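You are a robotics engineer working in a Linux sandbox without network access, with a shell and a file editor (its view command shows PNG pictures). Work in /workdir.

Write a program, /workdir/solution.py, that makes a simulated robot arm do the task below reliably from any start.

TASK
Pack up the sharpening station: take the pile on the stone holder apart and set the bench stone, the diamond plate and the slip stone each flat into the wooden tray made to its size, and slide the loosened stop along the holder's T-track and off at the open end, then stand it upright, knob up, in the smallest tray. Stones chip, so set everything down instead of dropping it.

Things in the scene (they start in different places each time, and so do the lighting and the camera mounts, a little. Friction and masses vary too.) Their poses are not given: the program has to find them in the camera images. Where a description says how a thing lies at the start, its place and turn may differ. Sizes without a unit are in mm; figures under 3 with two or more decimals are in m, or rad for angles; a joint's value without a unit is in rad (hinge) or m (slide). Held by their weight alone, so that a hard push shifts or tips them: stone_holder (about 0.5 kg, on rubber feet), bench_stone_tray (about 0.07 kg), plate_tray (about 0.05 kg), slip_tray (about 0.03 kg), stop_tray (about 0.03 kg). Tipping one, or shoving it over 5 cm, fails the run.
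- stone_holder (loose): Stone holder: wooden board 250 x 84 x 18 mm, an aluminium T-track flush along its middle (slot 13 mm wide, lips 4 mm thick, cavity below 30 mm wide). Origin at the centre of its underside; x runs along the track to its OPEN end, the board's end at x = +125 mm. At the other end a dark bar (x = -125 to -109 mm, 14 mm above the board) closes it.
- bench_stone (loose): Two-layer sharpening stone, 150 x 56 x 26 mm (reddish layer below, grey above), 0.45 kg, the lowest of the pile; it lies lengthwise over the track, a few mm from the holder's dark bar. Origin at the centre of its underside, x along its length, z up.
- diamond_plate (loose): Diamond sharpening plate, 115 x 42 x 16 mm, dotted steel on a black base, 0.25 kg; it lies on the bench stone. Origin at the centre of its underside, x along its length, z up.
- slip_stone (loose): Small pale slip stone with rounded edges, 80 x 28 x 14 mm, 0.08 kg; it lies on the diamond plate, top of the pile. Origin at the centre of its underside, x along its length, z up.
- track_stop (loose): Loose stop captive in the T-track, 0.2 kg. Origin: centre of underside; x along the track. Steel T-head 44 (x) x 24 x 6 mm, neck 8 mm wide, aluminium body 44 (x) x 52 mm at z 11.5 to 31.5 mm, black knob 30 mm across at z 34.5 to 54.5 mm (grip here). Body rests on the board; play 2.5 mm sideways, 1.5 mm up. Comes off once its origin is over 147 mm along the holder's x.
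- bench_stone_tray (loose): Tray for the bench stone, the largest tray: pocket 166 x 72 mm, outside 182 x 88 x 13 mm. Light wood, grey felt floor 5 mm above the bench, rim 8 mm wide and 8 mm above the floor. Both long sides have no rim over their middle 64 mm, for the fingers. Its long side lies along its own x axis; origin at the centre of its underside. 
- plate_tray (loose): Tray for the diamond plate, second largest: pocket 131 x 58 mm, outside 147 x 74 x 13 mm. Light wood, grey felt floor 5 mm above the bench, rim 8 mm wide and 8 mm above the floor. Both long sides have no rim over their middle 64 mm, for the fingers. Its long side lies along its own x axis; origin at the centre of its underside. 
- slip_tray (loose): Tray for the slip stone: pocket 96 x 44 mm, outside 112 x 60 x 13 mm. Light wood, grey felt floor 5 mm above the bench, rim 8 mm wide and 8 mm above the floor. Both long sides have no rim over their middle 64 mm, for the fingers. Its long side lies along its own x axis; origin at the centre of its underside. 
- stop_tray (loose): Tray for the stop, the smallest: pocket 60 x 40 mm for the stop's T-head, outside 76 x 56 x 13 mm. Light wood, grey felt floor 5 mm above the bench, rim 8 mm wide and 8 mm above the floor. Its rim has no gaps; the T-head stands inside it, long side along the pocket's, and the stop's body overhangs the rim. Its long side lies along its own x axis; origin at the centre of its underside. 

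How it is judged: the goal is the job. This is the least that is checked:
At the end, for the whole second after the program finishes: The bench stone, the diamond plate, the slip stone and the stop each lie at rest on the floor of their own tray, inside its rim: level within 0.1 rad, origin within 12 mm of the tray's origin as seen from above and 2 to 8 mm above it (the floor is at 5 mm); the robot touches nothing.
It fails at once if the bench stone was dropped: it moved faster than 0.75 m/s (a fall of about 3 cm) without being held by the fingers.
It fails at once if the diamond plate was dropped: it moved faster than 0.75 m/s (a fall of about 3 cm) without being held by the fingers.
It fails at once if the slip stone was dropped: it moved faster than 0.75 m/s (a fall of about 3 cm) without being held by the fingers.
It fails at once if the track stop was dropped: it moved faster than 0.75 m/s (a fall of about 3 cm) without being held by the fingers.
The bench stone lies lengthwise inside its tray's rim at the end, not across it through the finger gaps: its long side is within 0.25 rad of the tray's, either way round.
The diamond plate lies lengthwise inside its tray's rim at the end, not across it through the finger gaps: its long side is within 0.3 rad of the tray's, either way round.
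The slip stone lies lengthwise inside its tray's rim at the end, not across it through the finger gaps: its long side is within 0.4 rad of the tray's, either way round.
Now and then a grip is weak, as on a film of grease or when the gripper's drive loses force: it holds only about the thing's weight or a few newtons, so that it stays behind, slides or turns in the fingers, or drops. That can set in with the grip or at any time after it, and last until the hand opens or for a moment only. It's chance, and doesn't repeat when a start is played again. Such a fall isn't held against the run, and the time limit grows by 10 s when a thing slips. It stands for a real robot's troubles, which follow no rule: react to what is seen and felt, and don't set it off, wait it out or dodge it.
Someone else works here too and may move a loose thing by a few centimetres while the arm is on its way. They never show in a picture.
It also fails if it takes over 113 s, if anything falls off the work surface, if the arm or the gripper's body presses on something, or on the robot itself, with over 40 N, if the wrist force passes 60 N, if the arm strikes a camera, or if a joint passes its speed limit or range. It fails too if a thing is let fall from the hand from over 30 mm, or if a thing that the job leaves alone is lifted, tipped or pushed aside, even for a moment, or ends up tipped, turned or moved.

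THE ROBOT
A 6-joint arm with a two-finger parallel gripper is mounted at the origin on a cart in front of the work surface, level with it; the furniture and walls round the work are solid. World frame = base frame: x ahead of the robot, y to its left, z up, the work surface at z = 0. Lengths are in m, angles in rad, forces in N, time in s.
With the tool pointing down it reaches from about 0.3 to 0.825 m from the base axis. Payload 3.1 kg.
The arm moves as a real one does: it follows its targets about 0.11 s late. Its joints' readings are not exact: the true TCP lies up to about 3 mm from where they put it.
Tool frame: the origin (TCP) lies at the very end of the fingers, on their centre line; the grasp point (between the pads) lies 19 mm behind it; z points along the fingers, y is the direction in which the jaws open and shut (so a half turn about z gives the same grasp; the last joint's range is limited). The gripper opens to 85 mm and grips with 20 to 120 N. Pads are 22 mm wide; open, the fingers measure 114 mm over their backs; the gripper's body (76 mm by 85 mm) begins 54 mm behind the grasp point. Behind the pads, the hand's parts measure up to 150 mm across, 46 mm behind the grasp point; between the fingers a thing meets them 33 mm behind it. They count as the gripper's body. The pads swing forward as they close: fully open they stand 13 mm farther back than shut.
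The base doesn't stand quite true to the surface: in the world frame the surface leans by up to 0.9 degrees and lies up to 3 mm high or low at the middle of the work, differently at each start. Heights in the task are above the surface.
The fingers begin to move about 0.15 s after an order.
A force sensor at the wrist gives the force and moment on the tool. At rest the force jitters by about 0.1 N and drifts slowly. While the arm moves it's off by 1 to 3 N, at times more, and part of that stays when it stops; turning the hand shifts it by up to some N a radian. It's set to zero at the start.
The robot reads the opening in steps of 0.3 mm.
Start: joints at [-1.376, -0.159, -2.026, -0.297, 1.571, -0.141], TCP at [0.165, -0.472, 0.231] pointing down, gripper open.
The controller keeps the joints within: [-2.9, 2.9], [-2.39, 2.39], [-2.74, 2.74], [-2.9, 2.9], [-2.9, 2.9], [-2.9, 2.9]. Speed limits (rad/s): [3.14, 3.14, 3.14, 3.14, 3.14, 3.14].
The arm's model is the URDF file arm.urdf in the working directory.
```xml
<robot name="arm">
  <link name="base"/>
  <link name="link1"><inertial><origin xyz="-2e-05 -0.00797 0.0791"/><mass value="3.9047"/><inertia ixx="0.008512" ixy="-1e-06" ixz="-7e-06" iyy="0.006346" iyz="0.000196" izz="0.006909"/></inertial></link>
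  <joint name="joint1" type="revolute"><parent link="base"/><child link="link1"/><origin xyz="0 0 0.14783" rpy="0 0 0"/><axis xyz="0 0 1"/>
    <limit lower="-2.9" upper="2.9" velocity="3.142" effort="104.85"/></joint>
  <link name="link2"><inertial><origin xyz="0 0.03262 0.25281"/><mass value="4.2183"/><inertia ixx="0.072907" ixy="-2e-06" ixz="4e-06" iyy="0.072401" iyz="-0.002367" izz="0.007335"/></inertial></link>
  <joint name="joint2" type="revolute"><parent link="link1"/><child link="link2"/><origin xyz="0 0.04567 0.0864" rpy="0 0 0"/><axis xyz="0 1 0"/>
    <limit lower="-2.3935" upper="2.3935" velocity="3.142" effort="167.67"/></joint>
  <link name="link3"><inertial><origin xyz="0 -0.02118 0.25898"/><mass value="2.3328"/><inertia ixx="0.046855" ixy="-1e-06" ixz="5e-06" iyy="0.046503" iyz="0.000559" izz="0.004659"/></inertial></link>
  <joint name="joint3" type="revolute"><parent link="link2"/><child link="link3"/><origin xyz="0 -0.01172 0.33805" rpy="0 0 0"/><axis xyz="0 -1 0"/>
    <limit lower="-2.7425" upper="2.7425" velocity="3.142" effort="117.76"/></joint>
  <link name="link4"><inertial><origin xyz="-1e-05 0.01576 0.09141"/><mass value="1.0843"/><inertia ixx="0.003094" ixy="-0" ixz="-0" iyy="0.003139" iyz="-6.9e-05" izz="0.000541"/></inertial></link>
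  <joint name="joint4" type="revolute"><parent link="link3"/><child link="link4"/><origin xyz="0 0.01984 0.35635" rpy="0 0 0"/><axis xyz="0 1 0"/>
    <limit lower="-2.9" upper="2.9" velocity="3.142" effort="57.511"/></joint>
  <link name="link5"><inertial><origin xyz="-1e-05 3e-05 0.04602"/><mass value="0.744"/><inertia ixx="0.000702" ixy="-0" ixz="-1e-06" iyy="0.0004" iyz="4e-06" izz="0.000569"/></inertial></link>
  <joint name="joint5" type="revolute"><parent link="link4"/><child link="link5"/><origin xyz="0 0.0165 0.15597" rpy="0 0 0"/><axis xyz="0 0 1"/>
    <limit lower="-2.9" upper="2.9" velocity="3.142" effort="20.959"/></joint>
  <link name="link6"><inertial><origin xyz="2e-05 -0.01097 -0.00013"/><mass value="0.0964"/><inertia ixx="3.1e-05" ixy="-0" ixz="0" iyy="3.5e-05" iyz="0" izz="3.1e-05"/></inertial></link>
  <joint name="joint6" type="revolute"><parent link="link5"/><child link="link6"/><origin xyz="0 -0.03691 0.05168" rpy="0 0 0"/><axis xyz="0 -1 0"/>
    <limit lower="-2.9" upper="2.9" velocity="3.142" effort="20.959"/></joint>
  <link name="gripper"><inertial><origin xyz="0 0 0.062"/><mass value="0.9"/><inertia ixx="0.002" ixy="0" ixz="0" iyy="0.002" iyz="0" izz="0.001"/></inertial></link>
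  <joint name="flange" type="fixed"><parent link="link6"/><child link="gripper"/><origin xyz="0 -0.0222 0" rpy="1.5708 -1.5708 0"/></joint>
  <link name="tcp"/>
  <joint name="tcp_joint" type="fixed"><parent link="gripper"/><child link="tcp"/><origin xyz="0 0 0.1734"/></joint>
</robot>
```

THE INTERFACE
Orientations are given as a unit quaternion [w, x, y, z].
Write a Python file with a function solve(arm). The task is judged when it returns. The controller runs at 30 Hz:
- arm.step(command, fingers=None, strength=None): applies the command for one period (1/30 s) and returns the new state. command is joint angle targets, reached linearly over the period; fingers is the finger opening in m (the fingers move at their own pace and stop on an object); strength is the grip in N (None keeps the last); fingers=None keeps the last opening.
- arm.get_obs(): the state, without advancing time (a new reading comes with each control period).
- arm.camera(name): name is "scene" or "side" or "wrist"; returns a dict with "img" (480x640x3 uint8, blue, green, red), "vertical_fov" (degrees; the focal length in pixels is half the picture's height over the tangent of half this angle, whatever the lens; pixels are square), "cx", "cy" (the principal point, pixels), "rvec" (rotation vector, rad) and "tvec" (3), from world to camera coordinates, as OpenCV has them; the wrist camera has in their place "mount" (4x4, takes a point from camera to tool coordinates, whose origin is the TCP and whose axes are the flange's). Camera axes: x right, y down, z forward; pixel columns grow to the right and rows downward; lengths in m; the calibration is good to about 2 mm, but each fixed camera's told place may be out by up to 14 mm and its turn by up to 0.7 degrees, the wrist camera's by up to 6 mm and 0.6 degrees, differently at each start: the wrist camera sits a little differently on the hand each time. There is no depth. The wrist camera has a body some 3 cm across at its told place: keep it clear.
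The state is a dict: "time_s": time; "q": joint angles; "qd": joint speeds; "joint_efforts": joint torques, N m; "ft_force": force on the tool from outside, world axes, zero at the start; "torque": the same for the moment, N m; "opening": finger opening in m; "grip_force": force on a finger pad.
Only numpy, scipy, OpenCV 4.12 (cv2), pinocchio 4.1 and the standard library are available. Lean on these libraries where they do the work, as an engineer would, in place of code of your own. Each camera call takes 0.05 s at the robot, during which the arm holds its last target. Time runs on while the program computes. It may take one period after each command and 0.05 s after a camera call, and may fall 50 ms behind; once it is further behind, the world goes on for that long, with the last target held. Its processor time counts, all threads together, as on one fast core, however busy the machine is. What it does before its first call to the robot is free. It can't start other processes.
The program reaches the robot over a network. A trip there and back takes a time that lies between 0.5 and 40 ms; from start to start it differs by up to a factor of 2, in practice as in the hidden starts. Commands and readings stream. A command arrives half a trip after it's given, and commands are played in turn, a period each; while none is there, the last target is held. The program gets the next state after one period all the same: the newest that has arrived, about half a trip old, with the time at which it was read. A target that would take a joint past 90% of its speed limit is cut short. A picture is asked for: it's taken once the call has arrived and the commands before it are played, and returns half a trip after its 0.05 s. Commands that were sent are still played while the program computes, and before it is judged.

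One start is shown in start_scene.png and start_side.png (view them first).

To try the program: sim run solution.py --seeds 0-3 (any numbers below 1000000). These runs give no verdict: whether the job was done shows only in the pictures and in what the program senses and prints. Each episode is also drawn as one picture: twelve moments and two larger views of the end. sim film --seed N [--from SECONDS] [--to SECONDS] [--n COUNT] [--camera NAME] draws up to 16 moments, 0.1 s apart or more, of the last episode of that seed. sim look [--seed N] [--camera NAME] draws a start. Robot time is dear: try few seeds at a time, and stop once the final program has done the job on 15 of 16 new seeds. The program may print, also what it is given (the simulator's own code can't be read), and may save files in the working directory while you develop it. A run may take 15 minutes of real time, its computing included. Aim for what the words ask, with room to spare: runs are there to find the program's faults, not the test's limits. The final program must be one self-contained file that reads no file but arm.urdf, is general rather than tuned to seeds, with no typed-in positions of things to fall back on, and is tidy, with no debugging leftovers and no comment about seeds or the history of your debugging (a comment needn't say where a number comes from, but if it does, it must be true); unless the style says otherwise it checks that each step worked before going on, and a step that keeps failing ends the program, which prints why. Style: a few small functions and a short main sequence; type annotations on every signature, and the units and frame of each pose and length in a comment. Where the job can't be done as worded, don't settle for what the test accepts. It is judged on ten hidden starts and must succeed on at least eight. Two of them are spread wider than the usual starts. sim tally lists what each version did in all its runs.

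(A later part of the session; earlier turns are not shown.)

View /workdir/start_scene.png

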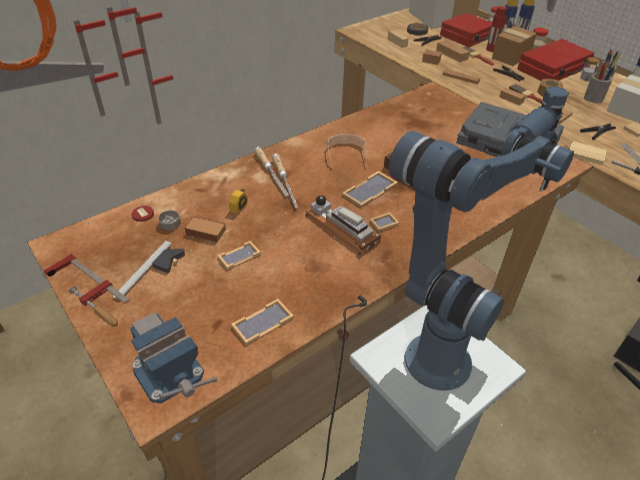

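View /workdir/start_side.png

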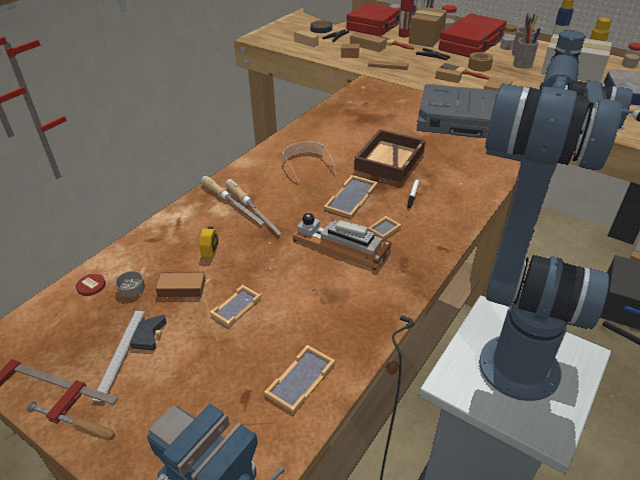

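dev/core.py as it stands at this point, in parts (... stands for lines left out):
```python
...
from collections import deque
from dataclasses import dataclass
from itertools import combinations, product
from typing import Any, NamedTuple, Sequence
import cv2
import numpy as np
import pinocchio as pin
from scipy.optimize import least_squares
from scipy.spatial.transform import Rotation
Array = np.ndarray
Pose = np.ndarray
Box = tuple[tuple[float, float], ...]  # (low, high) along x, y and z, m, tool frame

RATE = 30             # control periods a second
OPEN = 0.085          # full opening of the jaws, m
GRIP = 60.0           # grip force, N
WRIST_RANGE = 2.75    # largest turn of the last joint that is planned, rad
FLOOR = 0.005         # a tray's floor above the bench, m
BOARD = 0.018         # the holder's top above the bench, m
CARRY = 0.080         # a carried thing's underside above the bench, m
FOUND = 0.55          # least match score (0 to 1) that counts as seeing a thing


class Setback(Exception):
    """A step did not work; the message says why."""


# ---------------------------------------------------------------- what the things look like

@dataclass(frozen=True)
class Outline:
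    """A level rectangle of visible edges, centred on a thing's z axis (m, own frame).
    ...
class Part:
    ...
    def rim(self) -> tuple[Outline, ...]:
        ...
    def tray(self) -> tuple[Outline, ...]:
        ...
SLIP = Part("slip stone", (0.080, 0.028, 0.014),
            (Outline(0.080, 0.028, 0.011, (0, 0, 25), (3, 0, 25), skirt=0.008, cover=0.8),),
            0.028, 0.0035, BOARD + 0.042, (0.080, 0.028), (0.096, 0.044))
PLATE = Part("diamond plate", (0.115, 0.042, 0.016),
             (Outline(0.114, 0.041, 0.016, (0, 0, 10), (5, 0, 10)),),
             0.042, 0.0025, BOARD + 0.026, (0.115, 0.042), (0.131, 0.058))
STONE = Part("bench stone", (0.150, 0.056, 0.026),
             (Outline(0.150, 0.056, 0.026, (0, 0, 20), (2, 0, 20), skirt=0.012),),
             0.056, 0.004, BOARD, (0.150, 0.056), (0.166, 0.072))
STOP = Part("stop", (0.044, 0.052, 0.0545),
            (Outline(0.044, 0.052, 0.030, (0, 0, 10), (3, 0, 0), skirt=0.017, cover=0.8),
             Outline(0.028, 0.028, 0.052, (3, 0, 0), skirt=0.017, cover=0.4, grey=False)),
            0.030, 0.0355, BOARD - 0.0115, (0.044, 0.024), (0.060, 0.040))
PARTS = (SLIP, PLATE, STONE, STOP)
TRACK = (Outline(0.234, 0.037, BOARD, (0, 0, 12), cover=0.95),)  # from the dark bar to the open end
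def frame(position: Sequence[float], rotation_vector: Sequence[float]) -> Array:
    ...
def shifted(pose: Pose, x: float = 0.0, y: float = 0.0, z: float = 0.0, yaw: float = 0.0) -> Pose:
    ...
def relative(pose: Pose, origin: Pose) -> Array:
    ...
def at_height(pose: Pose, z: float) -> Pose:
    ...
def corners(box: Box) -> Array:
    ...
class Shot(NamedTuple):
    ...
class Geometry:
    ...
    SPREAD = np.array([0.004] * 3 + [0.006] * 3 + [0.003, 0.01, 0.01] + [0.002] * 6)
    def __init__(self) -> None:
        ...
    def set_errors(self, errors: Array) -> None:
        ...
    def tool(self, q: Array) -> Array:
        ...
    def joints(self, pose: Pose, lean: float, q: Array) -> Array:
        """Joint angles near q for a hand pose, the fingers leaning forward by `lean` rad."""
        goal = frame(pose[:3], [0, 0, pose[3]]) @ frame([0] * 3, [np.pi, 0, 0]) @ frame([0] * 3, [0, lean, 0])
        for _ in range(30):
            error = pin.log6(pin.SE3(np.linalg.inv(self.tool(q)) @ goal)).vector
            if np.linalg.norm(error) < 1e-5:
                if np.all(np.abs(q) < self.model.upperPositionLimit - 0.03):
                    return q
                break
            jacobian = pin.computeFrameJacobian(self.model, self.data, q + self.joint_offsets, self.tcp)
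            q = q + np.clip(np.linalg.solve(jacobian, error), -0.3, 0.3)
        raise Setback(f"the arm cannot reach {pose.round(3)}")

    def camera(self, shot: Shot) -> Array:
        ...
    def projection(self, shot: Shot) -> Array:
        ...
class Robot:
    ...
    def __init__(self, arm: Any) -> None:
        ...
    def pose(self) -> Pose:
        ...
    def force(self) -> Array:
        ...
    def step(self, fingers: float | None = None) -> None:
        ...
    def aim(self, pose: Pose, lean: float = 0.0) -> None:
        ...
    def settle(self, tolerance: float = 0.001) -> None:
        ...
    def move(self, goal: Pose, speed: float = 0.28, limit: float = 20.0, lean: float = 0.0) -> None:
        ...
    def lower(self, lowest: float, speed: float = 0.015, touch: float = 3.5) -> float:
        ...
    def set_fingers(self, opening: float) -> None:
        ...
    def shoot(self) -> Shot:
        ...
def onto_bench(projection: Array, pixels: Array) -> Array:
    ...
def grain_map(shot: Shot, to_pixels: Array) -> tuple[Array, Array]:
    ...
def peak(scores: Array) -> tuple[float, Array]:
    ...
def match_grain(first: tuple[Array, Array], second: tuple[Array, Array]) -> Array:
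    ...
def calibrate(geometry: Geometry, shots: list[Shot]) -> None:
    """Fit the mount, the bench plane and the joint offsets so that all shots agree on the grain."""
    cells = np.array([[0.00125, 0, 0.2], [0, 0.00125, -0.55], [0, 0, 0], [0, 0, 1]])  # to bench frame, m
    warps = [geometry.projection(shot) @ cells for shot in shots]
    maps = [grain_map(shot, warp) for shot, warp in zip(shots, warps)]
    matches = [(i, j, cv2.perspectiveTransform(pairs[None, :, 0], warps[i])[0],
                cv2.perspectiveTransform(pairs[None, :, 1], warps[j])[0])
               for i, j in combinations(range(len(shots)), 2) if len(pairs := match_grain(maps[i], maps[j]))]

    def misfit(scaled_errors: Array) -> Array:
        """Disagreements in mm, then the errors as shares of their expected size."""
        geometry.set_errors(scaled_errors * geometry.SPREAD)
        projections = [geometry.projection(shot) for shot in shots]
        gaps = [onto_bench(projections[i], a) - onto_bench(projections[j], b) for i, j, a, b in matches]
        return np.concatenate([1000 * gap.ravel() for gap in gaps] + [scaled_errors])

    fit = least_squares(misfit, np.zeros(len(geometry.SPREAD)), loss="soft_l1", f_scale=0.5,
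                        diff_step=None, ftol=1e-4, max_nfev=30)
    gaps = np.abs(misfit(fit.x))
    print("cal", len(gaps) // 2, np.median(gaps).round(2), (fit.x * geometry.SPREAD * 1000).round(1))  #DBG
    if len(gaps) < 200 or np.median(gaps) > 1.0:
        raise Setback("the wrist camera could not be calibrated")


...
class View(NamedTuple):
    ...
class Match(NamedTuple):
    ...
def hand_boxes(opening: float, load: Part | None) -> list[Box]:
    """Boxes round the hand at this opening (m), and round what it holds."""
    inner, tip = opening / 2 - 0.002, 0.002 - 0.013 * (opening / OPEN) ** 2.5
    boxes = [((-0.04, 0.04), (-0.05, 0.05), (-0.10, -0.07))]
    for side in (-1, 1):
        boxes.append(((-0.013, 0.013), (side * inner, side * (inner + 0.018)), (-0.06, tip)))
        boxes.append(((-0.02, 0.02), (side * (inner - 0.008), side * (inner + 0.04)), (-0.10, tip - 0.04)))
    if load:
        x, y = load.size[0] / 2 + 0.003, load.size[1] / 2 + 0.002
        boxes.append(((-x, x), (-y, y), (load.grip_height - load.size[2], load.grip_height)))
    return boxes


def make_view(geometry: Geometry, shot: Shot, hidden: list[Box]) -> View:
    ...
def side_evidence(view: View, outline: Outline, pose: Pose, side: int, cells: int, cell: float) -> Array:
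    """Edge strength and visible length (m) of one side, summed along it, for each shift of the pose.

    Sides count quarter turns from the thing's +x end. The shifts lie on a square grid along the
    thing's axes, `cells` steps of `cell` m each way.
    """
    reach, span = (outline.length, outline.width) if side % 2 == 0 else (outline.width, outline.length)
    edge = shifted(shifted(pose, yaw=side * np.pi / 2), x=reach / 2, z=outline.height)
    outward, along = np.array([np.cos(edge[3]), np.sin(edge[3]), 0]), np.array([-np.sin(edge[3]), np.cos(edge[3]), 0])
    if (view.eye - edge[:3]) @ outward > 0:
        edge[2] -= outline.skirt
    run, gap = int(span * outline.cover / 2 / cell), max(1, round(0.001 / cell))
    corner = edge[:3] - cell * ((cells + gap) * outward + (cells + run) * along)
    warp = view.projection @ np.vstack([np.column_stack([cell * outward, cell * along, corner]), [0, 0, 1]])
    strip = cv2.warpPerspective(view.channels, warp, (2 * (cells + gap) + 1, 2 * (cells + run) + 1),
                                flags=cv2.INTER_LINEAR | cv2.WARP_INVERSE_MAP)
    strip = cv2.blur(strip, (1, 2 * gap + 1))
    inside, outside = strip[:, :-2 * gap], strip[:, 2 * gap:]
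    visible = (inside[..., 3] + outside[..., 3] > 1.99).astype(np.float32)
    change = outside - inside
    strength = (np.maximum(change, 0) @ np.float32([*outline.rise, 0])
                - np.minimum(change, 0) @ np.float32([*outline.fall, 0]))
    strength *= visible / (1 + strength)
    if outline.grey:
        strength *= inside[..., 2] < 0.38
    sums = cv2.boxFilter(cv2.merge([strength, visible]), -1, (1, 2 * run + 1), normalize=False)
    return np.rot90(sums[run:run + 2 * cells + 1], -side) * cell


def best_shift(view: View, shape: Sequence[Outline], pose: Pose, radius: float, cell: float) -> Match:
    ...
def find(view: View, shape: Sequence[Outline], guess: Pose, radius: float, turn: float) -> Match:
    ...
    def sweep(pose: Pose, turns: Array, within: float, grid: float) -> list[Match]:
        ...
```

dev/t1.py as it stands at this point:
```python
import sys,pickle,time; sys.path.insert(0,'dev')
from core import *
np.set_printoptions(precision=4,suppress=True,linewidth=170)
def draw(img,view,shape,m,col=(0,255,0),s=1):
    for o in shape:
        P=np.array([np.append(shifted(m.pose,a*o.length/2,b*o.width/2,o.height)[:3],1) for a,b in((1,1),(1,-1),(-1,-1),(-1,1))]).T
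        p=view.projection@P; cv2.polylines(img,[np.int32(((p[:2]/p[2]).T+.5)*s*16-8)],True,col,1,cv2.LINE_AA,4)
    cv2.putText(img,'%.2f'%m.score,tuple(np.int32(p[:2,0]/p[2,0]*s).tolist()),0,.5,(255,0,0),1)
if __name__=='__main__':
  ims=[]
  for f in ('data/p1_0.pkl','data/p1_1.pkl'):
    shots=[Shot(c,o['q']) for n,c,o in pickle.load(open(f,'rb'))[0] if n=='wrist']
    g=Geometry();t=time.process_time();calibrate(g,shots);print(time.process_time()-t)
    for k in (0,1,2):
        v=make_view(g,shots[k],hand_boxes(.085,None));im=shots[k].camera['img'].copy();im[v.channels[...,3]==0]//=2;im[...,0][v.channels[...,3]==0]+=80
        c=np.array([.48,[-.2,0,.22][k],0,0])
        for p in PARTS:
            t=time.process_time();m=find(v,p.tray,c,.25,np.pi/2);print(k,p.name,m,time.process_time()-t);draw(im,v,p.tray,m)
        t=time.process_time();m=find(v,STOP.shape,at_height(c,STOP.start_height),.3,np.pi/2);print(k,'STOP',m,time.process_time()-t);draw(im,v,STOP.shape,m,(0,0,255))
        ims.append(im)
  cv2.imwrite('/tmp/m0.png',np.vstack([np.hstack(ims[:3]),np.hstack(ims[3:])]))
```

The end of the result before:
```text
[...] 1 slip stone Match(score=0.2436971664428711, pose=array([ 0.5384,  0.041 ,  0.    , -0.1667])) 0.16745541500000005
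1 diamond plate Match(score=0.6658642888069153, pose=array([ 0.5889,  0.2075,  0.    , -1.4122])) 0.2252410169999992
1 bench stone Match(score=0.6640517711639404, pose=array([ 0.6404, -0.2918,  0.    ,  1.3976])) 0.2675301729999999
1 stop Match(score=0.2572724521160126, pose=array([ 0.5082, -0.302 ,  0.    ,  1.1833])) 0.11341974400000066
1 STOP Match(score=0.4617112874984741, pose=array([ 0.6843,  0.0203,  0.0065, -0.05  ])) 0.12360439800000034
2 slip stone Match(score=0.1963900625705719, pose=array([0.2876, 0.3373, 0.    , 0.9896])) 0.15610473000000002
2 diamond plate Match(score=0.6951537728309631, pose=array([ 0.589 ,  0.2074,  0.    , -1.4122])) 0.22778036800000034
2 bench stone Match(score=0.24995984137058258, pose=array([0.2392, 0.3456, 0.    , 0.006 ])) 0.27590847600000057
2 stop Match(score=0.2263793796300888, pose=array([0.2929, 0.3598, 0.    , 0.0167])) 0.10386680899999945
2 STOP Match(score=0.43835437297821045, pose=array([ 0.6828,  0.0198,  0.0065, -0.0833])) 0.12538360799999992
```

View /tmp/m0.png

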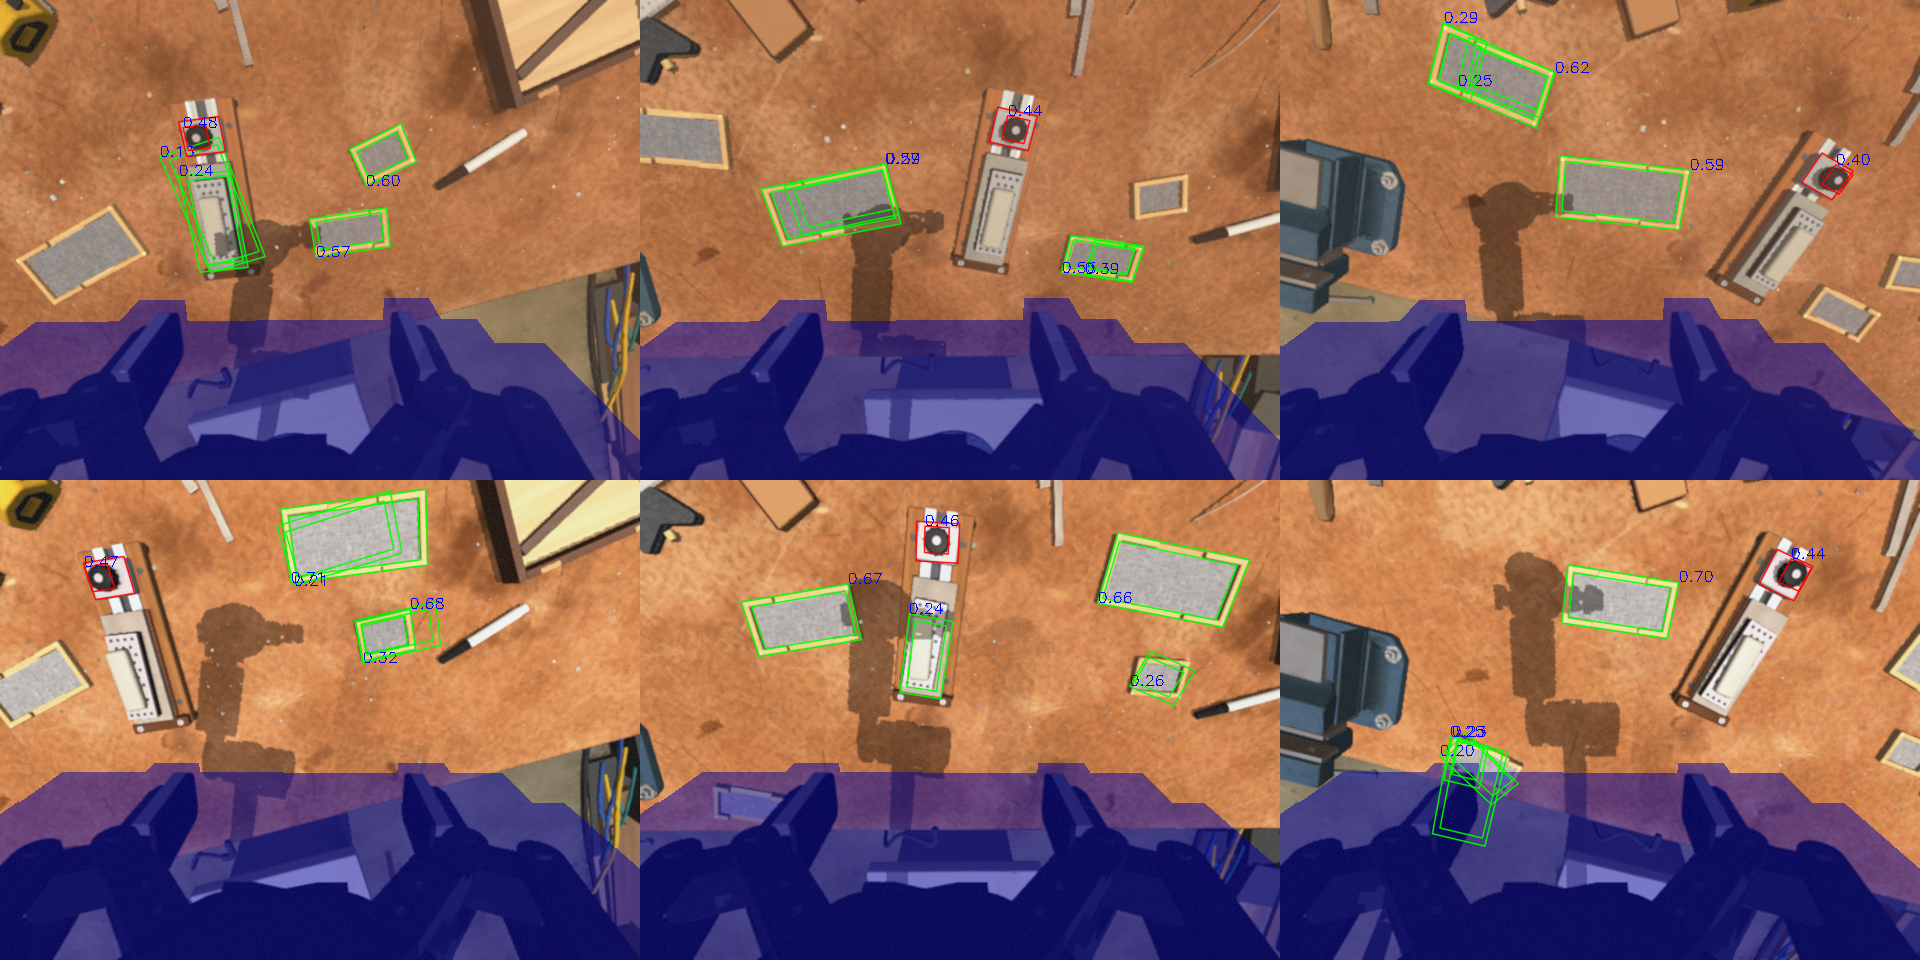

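```bash
cd /workdir; python3 - <<'E'
s=open('dev/core.py').read()
s=s.replace("""[0, lean, 0])
        for _ in range(30):""","""[0, lean, 0])
        swing = np.arctan2(pose[1], pose[0]) - 0.13
        q = np.array([swing, *q[1:5], swing - pose[3]])
        for _ in range(30):""")
s=s.replace("""[((-0.04, 0.04), (-0.05, 0.05), (-0.10, -0.07))]""","""[((-0.025, 0.025), (-0.05, 0.05), (-0.10, -0.07))]""")
s=s.replace("""((-0.02, 0.02), (side * (inner - 0.008), side * (inner + 0.04)), (-0.10, tip - 0.04))""","""((-0.017, 0.017), (side * (inner - 0.004), side * (inner + 0.04)), (-0.10, tip - 0.04))""")
s=s.replace("FOUND = 0.55 ","FOUND = 0.42 ").replace("WRIST_RANGE = 2.75 ","WRIST_RANGE = 2.55 ")
s=s.replace("""f_scale=0.5,
                        diff_step=None, ftol""","f_scale=0.5, ftol")
s+='''

# ---------------------------------------------------------------- looking

def look(robot: Robot) -> View:
    """What the wrist camera sees past the empty hand."""
    return make_view(robot.geometry, robot.shoot(), hand_boxes(robot.state["opening"], None))


def facing(pose: Pose, heading: float) -> Pose:
    """The pose or its half turn: the one nearest to `heading` (rad) that the wrist can reach."""
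    bearing = np.arctan2(pose[1], pose[0]) - 0.13
    yaws = [yaw for yaw in pose[3] + np.pi * np.arange(-3, 4) if abs(yaw - bearing) < WRIST_RANGE]
    return np.append(pose[:3], min(yaws, key=lambda yaw: abs(yaw - heading)))


def viewpoint(part: Part, pose: Pose) -> Pose:
    """The hand pose that puts the camera above a part lying at `pose`."""
    return shifted(pose, x=-0.055, z=part.size[2] + 0.095)


def seen(match: Match, what: str) -> Pose:
    """The match's pose, provided that it is good enough."""
    DBG("seen", what, match)
    if match.score < FOUND:
        raise Setback(f"the {what} was not seen (best score {match.score:.2f})")
    return match.pose


def find_pile(views: list[View], stop: Pose) -> Match:
    """The bench stone under the pile, in line with the stop and heading towards it."""
    guesses = [shifted(shifted(at_height(stop, BOARD), yaw=turn), x=-0.11) for turn in np.arange(2) * np.pi]
    return max((find(view, STONE.shape, guess, 0.04, 0.3) for view in views for guess in guesses),
               key=lambda match: match.score)


def survey(robot: Robot) -> tuple[dict[Part, Pose], dict[Part, Pose]]:
    """Calibrate from a few high views; gives rough poses of the parts and of their trays."""
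    shots = []
    for *pose, lean in SURVEY:
        robot.move(np.array(pose), speed=0.35, lean=lean)
        shots.append(robot.shoot())
    calibrate(robot.geometry, shots)
    views = [make_view(robot.geometry, shot, hand_boxes(OPEN, None)) for shot in shots]

    def anywhere(shape: Sequence[Outline], z: float) -> Match:
        areas = [(views[0], -0.27), (views[1], 0.0), (views[2], 0.27)]
        return max((find(view, shape, np.array([0.5, y, z, 0]), 0.28, np.pi / 2) for view, y in areas),
                   key=lambda match: match.score)

    trays = {part: seen(anywhere(part.tray, 0.0), f"{part.name}'s tray") for part in PARTS}
    stop = seen(anywhere(STOP.shape, STOP.start_height), "stop")
    pile = seen(find_pile(views[1::2], stop), "pile")
    pile[3] = np.arctan2(*(stop - pile)[1::-1])
    parts = {part: at_height(pile, part.start_height) for part in (SLIP, PLATE, STONE)}
    return parts | {STOP: facing(stop, pile[3])}, trays


def locate(robot: Robot, part: Part, guess: Pose) -> tuple[Pose, View]:
    """The part's pose from close above, and the view it was found in."""
    robot.step(OPEN)
    for _ in range(3):
        robot.move(viewpoint(part, guess))
        view = look(robot)
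        pose = facing(seen(find(view, part.shape, guess, 0.06, 0.45), part.name), guess[3])
        if np.linalg.norm((pose - guess)[:2]) < 0.025:
            break
        guess = pose
    return pose, view


def search(robot: Robot, part: Part, around: Pose) -> Pose:
    """Where a part lies that was lost near `around`, and on which of the levels it can rest on."""
    robot.step(OPEN)
    robot.move(at_height(robot.target, max(robot.target[2], 0.11)))
    robot.move(shifted(at_height(around, 0.26), x=-0.02))
    view = look(robot)
    levels = [z for z in (0.0, FLOOR, 0.013, BOARD, PLATE.start_height) if z < part.start_height or z < 0.01]
    levels.append(part.start_height)
    rough = max((find(view, part.shape, at_height(around, z), 0.14, np.pi / 2) for z in (FLOOR, part.start_height)),
                key=lambda match: match.score)
    guess = facing(seen(rough, part.name), around[3])
    robot.move(viewpoint(part, guess))
    view = look(robot)
    return seen(max((find(view, part.shape, at_height(guess, z), 0.02, 0.1) for z in levels),
                    key=lambda match: match.score), part.name)


def look_loaded(robot: Robot, part: Part) -> tuple[Array, View]:
    """The held part's [x, y, z, yaw] from the TCP (m, rad), and the view past it."""
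    shot, hand = robot.shoot(), robot.pose()
    nominal = shifted(hand, z=-part.grip_height)
    opening = robot.state["opening"]
    match = find(make_view(robot.geometry, shot, hand_boxes(opening, None)), part.shape, nominal, 0.02, 0.1)
    DBG("in hand", match.score, relative(match.pose, hand))
    offset = relative(match.pose if match.score > FOUND else nominal, hand)
    return offset, make_view(robot.geometry, shot, hand_boxes(opening, part))


# ---------------------------------------------------------------- handling

def grasp(robot: Robot, part: Part, pose: Pose) -> None:
    """Grip the part that lies at `pose` across its middle."""
    robot.step(min(OPEN, part.grip_width + 0.028))
    robot.move(shifted(pose, z=part.size[2] + 0.012), limit=10.0)
    robot.move(shifted(pose, z=part.grip_height), speed=0.06, limit=7.0)
    robot.settle()
    robot.set_fingers(0.0)
    DBG("grip", robot.state["opening"], robot.state["grip_force"], robot.force())
    if abs(robot.state["opening"] - part.grip_width) > 0.005:
        raise Setback(f"the fingers closed to {1000 * robot.state['opening']:.0f} mm")
    robot.held = part


def slide_out(robot: Robot, track: Pose) -> None:
    """Slide the held stop along the track (centre and heading to its open end) until it is free."""
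    along = relative(robot.target, track)[0]
    robot.move(shifted(at_height(track, robot.target[2] + 0.0007), x=along), speed=0.02, limit=12.0)
    for _ in range(3):
        robot.move(shifted(robot.target, x=CLEAR + 0.008 - along), speed=0.04, limit=12.0)
        along = relative(robot.pose(), track)[0] + look_loaded(robot, STOP)[0][0]
        if along > CLEAR:
            return
    raise Setback("the stop does not come off the track")


def set_down(robot: Robot, part: Part, tray: Pose) -> Pose:
    """Carry the held part to its tray and lower it to the floor; gives the tray's pose."""
    height = CARRY + part.grip_height
    for back, last_try in ((0.033, False), (0.075, False), (-0.005, False), (0.033, True)):
        robot.move(at_height(robot.target, height), speed=0.12, limit=12.0)
        robot.move(shifted(at_height(tray, height), x=-back), speed=0.2)
        offset, view = look_loaded(robot, part)
        match = find(view, part.tray, tray, 0.06, 0.4)
        DBG("tray", match, match.pose - tray)
        if match.score < FOUND:
            continue
        tray = match.pose
        hand = shifted(shifted(tray, yaw=-offset[3]), -offset[0], -offset[1], FLOOR + part.grip_height)
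        robot.move(shifted(hand, z=0.014), speed=0.09, limit=10.0)
        robot.settle()
        early = robot.lower(hand[2] - 0.015) - hand[2]
        DBG("early", early)
        if early < 0.004 or last_try:
            return tray
    raise Setback(f"the {part.name}'s tray was not seen")


def release(robot: Robot, part: Part) -> None:
    """Let go of a part that is supported from below."""
    robot.held = None
    robot.set_fingers(part.grip_width + 0.018)


def check_packed(robot: Robot, part: Part, tray: Pose) -> None:
    """Look that the part stands inside its tray's pocket."""
    robot.move(viewpoint(part, at_height(tray, FLOOR)))
    view = look(robot)
    tray = seen(find(view, part.rim, tray, 0.03, 0.2), f"{part.name}'s tray")
    x, y, _, yaw = relative(seen(find(view, part.shape, at_height(tray, FLOOR), 0.03, 0.3), part.name), tray)
    turned = np.abs([[np.cos(yaw), np.sin(yaw)], [np.sin(yaw), np.cos(yaw)]]) @ part.foot
    room = (part.pocket - turned) / 2 - np.abs([x, y])
    if room.min() < 0.0:
        raise Setback(f"it overlaps the rim by {-1000 * room.min():.0f} mm")
    print(f"{robot.state['time_s']:.0f} s: the {part.name} is in its tray, "
          f"off centre by {1000 * x:.1f} and {1000 * y:.1f} mm, turned {yaw:.2f} rad")


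def pack(robot: Robot, part: Part, guess: Pose, tray: Pose) -> None:
    """Bring one part from near `guess` into its tray, starting over when a step goes wrong."""
    tray = facing(tray, -np.sign(tray[1]) * np.pi / 2)  # camera towards the middle, away from the clutter
    captive = part is STOP
    for attempt in range(4):
        try:
            if attempt:
                guess = search(robot, part, robot.pose())
            pose, view = locate(robot, part, guess)
            if captive:
                track = seen(find(view, TRACK, shifted(at_height(pose, 0.0), x=-0.09), 0.07, 0.2), "track")
            grasp(robot, part, pose)
            if captive:
                slide_out(robot, track)
                captive = False
            tray = set_down(robot, part, tray)
            release(robot, part)
            check_packed(robot, part, tray)
            return
        except Setback as setback:
            print(f"{robot.state['time_s']:.0f} s: {part.name}: {setback}")
            if robot.held:
                robot.lower(-0.005, speed=0.025)
                release(robot, part)
    raise Setback(f"the {part.name} could not be packed")


def solve(arm: Any) -> None:
    """Survey the bench, then pack the pile from the top down and the stop last."""
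    cv2.setNumThreads(1)
    robot = Robot(arm)
    try:
        parts, trays = survey(robot)
        for part in PARTS:
            pack(robot, part, parts[part], trays[part])
    except Setback as setback:
        print(f"Giving up: {setback}")
'''
s=s.replace('''

class Setback''','''CLEAR = 0.144         # the stop is free this far from the middle of the visible track, m
# Hand poses for the first views, each with the fingers' forward lean (rad).
SURVEY = ((0.45, -0.28, 0.38, -1.5, 0.0), (0.45, -0.03, 0.36, 0.0, 0.35),
          (0.45, 0.29, 0.38, 1.5, 0.0), (0.62, 0.04, 0.27, 0.2, -0.3))


class Setback''').replace("thing\nCLEAR","thing\nCLEAR")
open('dev/core.py','w').write(s)
E
cat > dev/wrap.py <<'E'

import pickle, os, time
np.set_printoptions(precision=4,suppress=True,linewidth=170)
LOG={'steps':[],'shots':[],'finds':[],'dbg':[]}
NOW=[0]
def DBG(*a): print('   %.1f'%NOW[0],*a)
class Proxy:
    def __init__(s,a): s.a=a
    def get_obs(s): return s.a.get_obs()
    def step(s,q,f=None,g=None):
        o=s.a.step(q,f,g); NOW[0]=o['time_s']; LOG['steps'].append((q,f,o)); return o
    def camera(s,n):
        c=s.a.camera(n); LOG['shots'].append((NOW[0],c)); return c
_find=find; _mv=make_view; VIEWS={}
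def make_view(g,shot,hidden):
    v=_mv(g,shot,hidden); k=[i for i,(t,c) in enumerate(LOG['shots']) if c is shot.camera][0]
    VIEWS[id(v.channels)]=(k,shot.q,hidden); return v
def find(view,shape,guess,radius,turn):
    m=_find(view,shape,guess,radius,turn)
    LOG['finds'].append((*VIEWS[id(view.channels)],view.projection,[tuple(vars(o).values()) for o in shape],guess.copy(),radius,turn,m.score,m.pose.copy())); return m
_se=Geometry.set_errors
def se(s,e): LOG['errors']=e; _se(s,e)
Geometry.set_errors=se
_solve=solve
def solve(arm):
    try: _solve(Proxy(arm))
    finally:
        k=len(os.listdir('data')); pickle.dump(LOG,open(f'data/r{k}.pkl','wb')); print('log',k)
E
cat > dev/touch.py <<'E'
_survey=survey
def survey(robot):
    parts,trays=_survey(robot)
    p,_=locate(robot,SLIP,parts[SLIP]); robot.step(0.0)
    robot.move(shifted(p,z=.026)); robot.set_fingers(0.0); robot.settle()
    DBG('TOUCH slip top (74)',robot.lower(.06,.01)); robot.move(at_height(robot.target,.1))
    for part in TOUCH:
        t=facing(trays[part],0)
        robot.move(at_height(t,.1)); robot.move(at_height(t,.017)); robot.settle()
        DBG('TOUCH floor (5)',robot.lower(-.005,.01)); robot.move(at_height(robot.target,.1))
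    return parts,trays
TOUCH=(STONE,)
E
cat dev/core.py dev/touch.py dev/wrap.py > dev/run.py; sim run dev/run.py --seeds 1
```

```text
seed 1: ran (10.27 s, 2.92 s of it while the program computed)
  peaks (forces smoothed over 0.04 s; joint_speed as a share of its limit): {'wrist_N': 3.62, 'joint_speed': 0.56}
  printed:
    cal 323 0.12 [ 4.9 -1.8  0.4  2.3 -0.2  7.5 -0.9 -0.8 12.2  0.1  1.3 -0.7  0.3 -1.6  0.4]
       5.9 seen slip stone's tray Match(score=0.6177517771720886, pose=array([ 0.4208, -0.2307,  0.    ,  1.4167]))
       5.9 seen diamond plate's tray Match(score=0.5637063384056091, pose=array([0.6025, 0.3765, 0.    , 1.4733]))
       5.9 seen bench stone's tray Match(score=0.6172612905502319, pose=array([ 0.5065,  0.1688,  0.    , -1.3855]))
       5.9 seen stop's tray Match(score=0.6251140832901001, pose=array([ 0.516 , -0.3046,  0.    , -1.4167]))
       5.9 seen stop Match(score=0.4087797701358795, pose=array([ 0.6153, -0.0841,  0.0065, -0.2   ]))
    Giving up: the stop was not seen (best score 0.41)
    log 2
seed 1 drawn, picture: /workdir/pics/film_4_1.png
1 run
```

```bash
cd /workdir; python3 - <<'E'
s=open('dev/core.py').read()
s=s.replace("""    run, gap = int(span * outline.cover / 2 / cell), max(1, round(0.001 / cell))
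""","""    run = int(span * outline.cover / 2 / cell)
    gap = max(1, round(0.004 * np.linalg.norm(view.eye - edge[:3]) / cell))  # about a pixel and a half
""")
open('dev/core.py','w').write(s)
E
cat > dev/t2.py <<'E'
import sys; sys.path.insert(0,'dev')
from t1 import *
def prof(v,shape,pose):
    for o in shape:
        r=[]
        for side in range(4):
            e=np.rot90(side_evidence(v,o,pose,side,10,.0005),side)[10]; s=e[:,0]/(e[:,1]+.002)
            r.append('%.2f(%.2f@%+.1f v%d)'%(s[10],s.max(),(s.argmax()-10)*.5,e[10,1]*1000))
        print('     ',o.length,*r)
if __name__=='__main__':
  for f,g0 in (('data/p1_0.pkl',[.6125,-.084,.0065,-.2]),('data/p1_1.pkl',[.684,.02,.0065,-.1])):
    shots=[Shot(c,o['q']) for n,c,o in pickle.load(open(f,'rb'))[0] if n=='wrist']
    g=Geometry();calibrate(g,shots)
    for k in (1,4,5,6):
        v=make_view(g,shots[k],hand_boxes(.085,None))
        m=find(v,STOP.shape,np.array(g0),.03,.3);print(k,m,v.eye);prof(v,STOP.shape,m.pose)
        for p in (SLIP,PLATE,STONE):
            m2=find(v,p.shape,shifted(at_height(np.array(g0),p.start_height),-.11),.05,.3);print('  ',p.name,m2);prof(v,p.shape,m2.pose)
E
python3 dev/t2.py
```

```text
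cal 733 0.14 [ 4.8 -1.6  0.6  2.2  0.   6.7  0.2  1.4 12.5 -0.   0.4  0.2  2.4 -0.5  0.3]
1 Match(score=0.5314688086509705, pose=array([ 0.6127, -0.0847,  0.0065, -0.217 ])) [ 0.6283 -0.0143  0.5226]
      0.044 0.24(0.31@-2.0 v41) 0.73(0.74@-0.5 v35) 0.48(0.51@-0.5 v41) 0.71(0.72@-0.5 v35)
      0.028 0.59(0.61@-1.0 v11) 0.52(0.55@+1.0 v11) 0.51(0.58@+1.5 v11) 0.59(0.60@-0.5 v11)
   slip stone Match(score=0.609269380569458, pose=array([ 0.5013, -0.0632,  0.06  , -0.2052]))
      0.08 0.57(0.59@-1.5 v22) 0.61(0.73@+5.0 v64) 0.60(0.61@-1.0 v22) 0.61(0.79@+5.0 v64)
   diamond plate Match(score=0.6560088396072388, pose=array([ 0.5039, -0.0662,  0.044 , -0.1963]))
      0.114 0.67(0.69@-0.5 v36) 0.76(0.76@+0.0 v102) 0.40(0.44@-1.0 v36) 0.79(0.80@+0.5 v102)
   bench stone Match(score=0.7373561263084412, pose=array([ 0.5044, -0.0626,  0.018 , -0.2   ]))
      0.15 0.52(0.53@+0.5 v50) 0.80(0.80@+0.0 v135) 0.77(0.78@+0.5 v50) 0.85(0.85@+0.5 v135)
4 Match(score=0.5456463098526001, pose=array([ 0.6122, -0.084 ,  0.0065, -0.217 ])) [0.6305 0.0348 0.342 ]
      0.044 0.38(0.40@-0.5 v41) 0.67(0.67@+0.0 v35) 0.52(0.58@-1.0 v41) 0.73(0.73@-0.5 v35)
      0.028 0.55(0.55@+0.5 v11) 0.52(0.52@+0.0 v11) 0.38(0.52@+1.0 v11) 0.50(0.51@-0.5 v11)
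   slip stone Match(score=0.6303234100341797, pose=array([ 0.5   , -0.0651,  0.06  , -0.2104]))
      0.08 0.56(0.56@+0.0 v22) 0.57(0.58@+1.5 v52) 0.00(0.00@-5.0 v0) 0.85(0.85@+0.0 v64)
   diamond plate Match(score=0.7684019804000854, pose=array([ 0.5044, -0.0649,  0.044 , -0.2   ]))
      0.114 0.75(0.75@+0.0 v36) 0.81(0.81@+0.0 v78) 0.00(0.00@-5.0 v0) 0.78(0.78@+0.0 v95)
   bench stone Match(score=0.6400861740112305, pose=array([ 0.5023, -0.0645,  0.018 , -0.175 ]))
      0.15 0.59(0.59@+0.0 v50) 0.60(0.70@+2.0 v108) 0.00(0.00@-5.0 v0) 0.80(0.81@+0.5 v119)
5 Match(score=0.4997687339782715, pose=array([ 0.612 , -0.0845,  0.0065, -0.2   ])) [ 0.6312 -0.0159  0.2724]
      0.044 0.36(0.40@-0.5 v41) 0.64(0.64@+0.0 v35) 0.35(0.47@-1.0 v41) 0.71(0.72@-0.5 v35)
      0.028 0.49(0.57@+0.5 v11) 0.47(0.47@+0.0 v11) 0.48(0.55@+0.5 v11) 0.57(0.57@+0.0 v11)
   slip stone Match(score=0.5875530242919922, pose=array([ 0.5221, -0.0706,  0.06  , -0.2104]))
      0.08 0.69(0.69@+0.0 v22) 0.47(0.47@+0.0 v64) 0.03(0.09@-1.0 v2) 0.82(0.82@-0.5 v27)
   diamond plate Match(score=0.7670463919639587, pose=array([ 0.5046, -0.0656,  0.044 , -0.189 ]))
      0.114 0.76(0.76@+0.0 v36) 0.80(0.80@+0.0 v101) 0.00(0.00@-5.0 v0) 0.76(0.76@+0.0 v33)
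   bench stone Match(score=0.6978342533111572, pose=array([ 0.5055, -0.0638,  0.018 , -0.2083]))
      0.15 0.68(0.68@+0.0 v50) 0.71(0.74@+0.5 v135) 0.00(0.00@-5.0 v0) 0.74(0.74@+0.0 v57)
6 Match(score=0.5611637234687805, pose=array([ 0.6127, -0.0831,  0.0065, -0.2256])) [ 0.531  -0.2343  0.3412]
      0.044 0.40(0.44@-1.0 v41) 0.69(0.69@+0.0 v35) 0.38(0.52@-2.0 v41) 0.73(0.73@+0.0 v35)
      0.028 0.61(0.63@-1.0 v11) 0.60(0.60@-0.5 v11) 0.59(0.61@+0.5 v11) 0.65(0.65@+0.0 v11)
   slip stone Match(score=0.6399315595626831, pose=array([ 0.5008, -0.0625,  0.06  , -0.2052]))
      0.08 0.57(0.57@+0.0 v22) 0.84(0.84@-0.5 v54) 0.00(0.00@-5.0 v0) 0.60(0.60@+0.0 v49)
   diamond plate Match(score=0.6267062425613403, pose=array([ 0.5032, -0.0645,  0.044 , -0.2329]))
      0.114 0.63(0.63@+0.0 v36) 0.65(0.75@+1.5 v79) 0.00(0.00@-5.0 v0) 0.63(0.76@+2.0 v69)
   bench stone Match(score=0.6598315834999084, pose=array([ 0.5041, -0.0617,  0.018 , -0.2028]))
      0.15 0.57(0.57@+0.0 v50) 0.75(0.77@+0.5 v100) 0.61(0.61@+0.0 v6) 0.72(0.77@+1.0 v135)
cal 545 0.17 [-1.4  4.4  0.4 -0.6  0.  -1.8 -2.1 14.8  0.7  0.   0.4  0.1  2.8  0.2 -0.2]
1 Match(score=0.5405188798904419, pose=array([ 0.6844,  0.0204,  0.0065, -0.0062])) [ 0.6288 -0.0007  0.5253]
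      0.044 0.25(0.29@-1.5 v41) 0.73(0.73@+0.0 v35) 0.36(0.39@-1.5 v41) 0.76(0.77@+0.5 v35)
      0.028 0.61(0.65@-1.0 v11) 0.65(0.65@+0.5 v11) 0.66(0.67@+0.5 v11) 0.65(0.65@+0.0 v11)
   slip stone Match(score=0.6725159287452698, pose=array([ 0.56  ,  0.0433,  0.06  , -0.0635]))
      0.08 0.64(0.66@-1.0 v22) 0.68(0.85@+4.0 v64) 0.63(0.64@-0.5 v22) 0.68(0.70@+0.5 v64)
   diamond plate Match(score=0.6852741837501526, pose=array([ 0.5606,  0.0405,  0.044 , -0.1841]))
      0.114 0.71(0.72@-0.5 v36) 0.77(0.80@+1.0 v102) 0.56(0.79@+5.0 v36) 0.69(0.70@+0.5 v102)
   bench stone Match(score=0.8136137127876282, pose=array([ 0.5671,  0.0348,  0.018 , -0.1556]))
      0.15 0.68(0.68@+0.0 v50) 0.87(0.87@+0.5 v135) 0.82(0.83@+0.5 v50) 0.86(0.86@+0.5 v135)
4 Match(score=0.5655848979949951, pose=array([ 0.6853,  0.0208,  0.0065, -0.2193])) [0.6288 0.047  0.3441]
      0.044 0.56(0.56@+0.0 v5) 0.79(0.79@-0.5 v30) 0.38(0.59@-2.0 v41) 0.76(0.76@+0.0 v35)
      0.028 0.22(0.59@-1.5 v3) 0.57(0.60@+0.5 v11) 0.55(0.66@+1.5 v11) 0.59(0.61@+0.5 v11)
   slip stone Match(score=0.6552143096923828, pose=array([ 0.5601,  0.0425,  0.06  , -0.1156]))
      0.08 0.64(0.69@-1.0 v22) 0.68(0.70@-0.5 v64) 0.59(0.63@-0.5 v22) 0.67(0.69@-0.5 v64)
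   diamond plate Match(score=0.5566084384918213, pose=array([ 0.5606,  0.0397,  0.044 , -0.1987]))
      0.114 0.75(0.77@-0.5 v36) 0.56(0.74@-1.0 v102) 0.44(0.78@+3.5 v36) 0.53(0.58@-0.5 v102)
   bench stone Match(score=0.8014506101608276, pose=array([ 0.5672,  0.0355,  0.018 , -0.1556]))
      0.15 0.69(0.69@+0.0 v50) 0.84(0.84@+0.5 v135) 0.83(0.83@+0.0 v50) 0.84(0.84@+0.5 v135)
5 Match(score=0.5405306220054626, pose=array([ 0.6855,  0.0195,  0.0065, -0.1938])) [ 0.6288 -0.0042  0.2752]
      0.044 0.00(0.00@-5.0 v0) 0.69(0.71@-0.5 v14) 0.42(0.62@-1.0 v41) 0.77(0.78@-0.5 v29)
      0.028 0.00(0.00@-5.0 v0) 0.00(0.00@-5.0 v0) 0.51(0.66@+2.0 v11) 0.65(0.65@+0.0 v9)
   slip stone Match(score=0.7020274996757507, pose=array([ 0.5599,  0.0428,  0.06  , -0.1417]))
      0.08 0.63(0.65@-0.5 v22) 0.85(0.87@+0.5 v64) 0.63(0.66@-0.5 v22) 0.66(0.68@+0.5 v64)
   diamond plate Match(score=0.7826411724090576, pose=array([ 0.5604,  0.0395,  0.044 , -0.1914]))
      0.114 0.83(0.83@+0.0 v36) 0.77(0.77@+0.0 v102) 0.73(0.73@-0.5 v36) 0.78(0.78@+0.0 v102)
   bench stone Match(score=0.8066679239273071, pose=array([ 0.5674,  0.0345,  0.018 , -0.1611]))
      0.15 0.70(0.70@+0.0 v50) 0.87(0.87@+0.0 v135) 0.79(0.79@+0.0 v50) 0.86(0.86@+0.0 v135)
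6 Match(score=0.15325027704238892, pose=array([0.6562, 0.0302, 0.0065, 0.292 ])) [ 0.5413 -0.2239  0.3481]
      0.044 0.00(0.00@-5.0 v0) 0.00(0.00@-5.0 v0) 0.45(0.48@+0.5 v2) 0.61(0.65@-0.5 v15)
      0.028 0.00(0.00@-5.0 v0) 0.00(0.00@-5.0 v0) 0.00(0.00@-5.0 v0) 0.00(0.00@-5.0 v0)
   slip stone Match(score=0.2279089391231537, pose=array([ 0.6109, -0.0029,  0.06  , -0.4594]))
      0.08 0.25(0.25@+0.0 v1) 0.00(0.00@-5.0 v0) 0.00(0.00@-5.0 v0) 0.69(0.76@-0.5 v12)
   diamond plate Match(score=0.3038559854030609, pose=array([ 0.5965,  0.0096,  0.044 , -0.3412]))
      0.114 0.57(0.57@+0.0 v5) 0.00(0.00@-5.0 v0) 0.00(0.00@-5.0 v0) 0.72(0.72@-0.5 v14)
   bench stone Match(score=0.19401995837688446, pose=array([ 0.5827,  0.0275,  0.018 , -0.2139]))
      0.15 0.37(0.37@+0.5 v2) 0.00(0.00@-5.0 v0) 0.00(0.00@-5.0 v0) 0.45(0.45@+0.0 v56)
```

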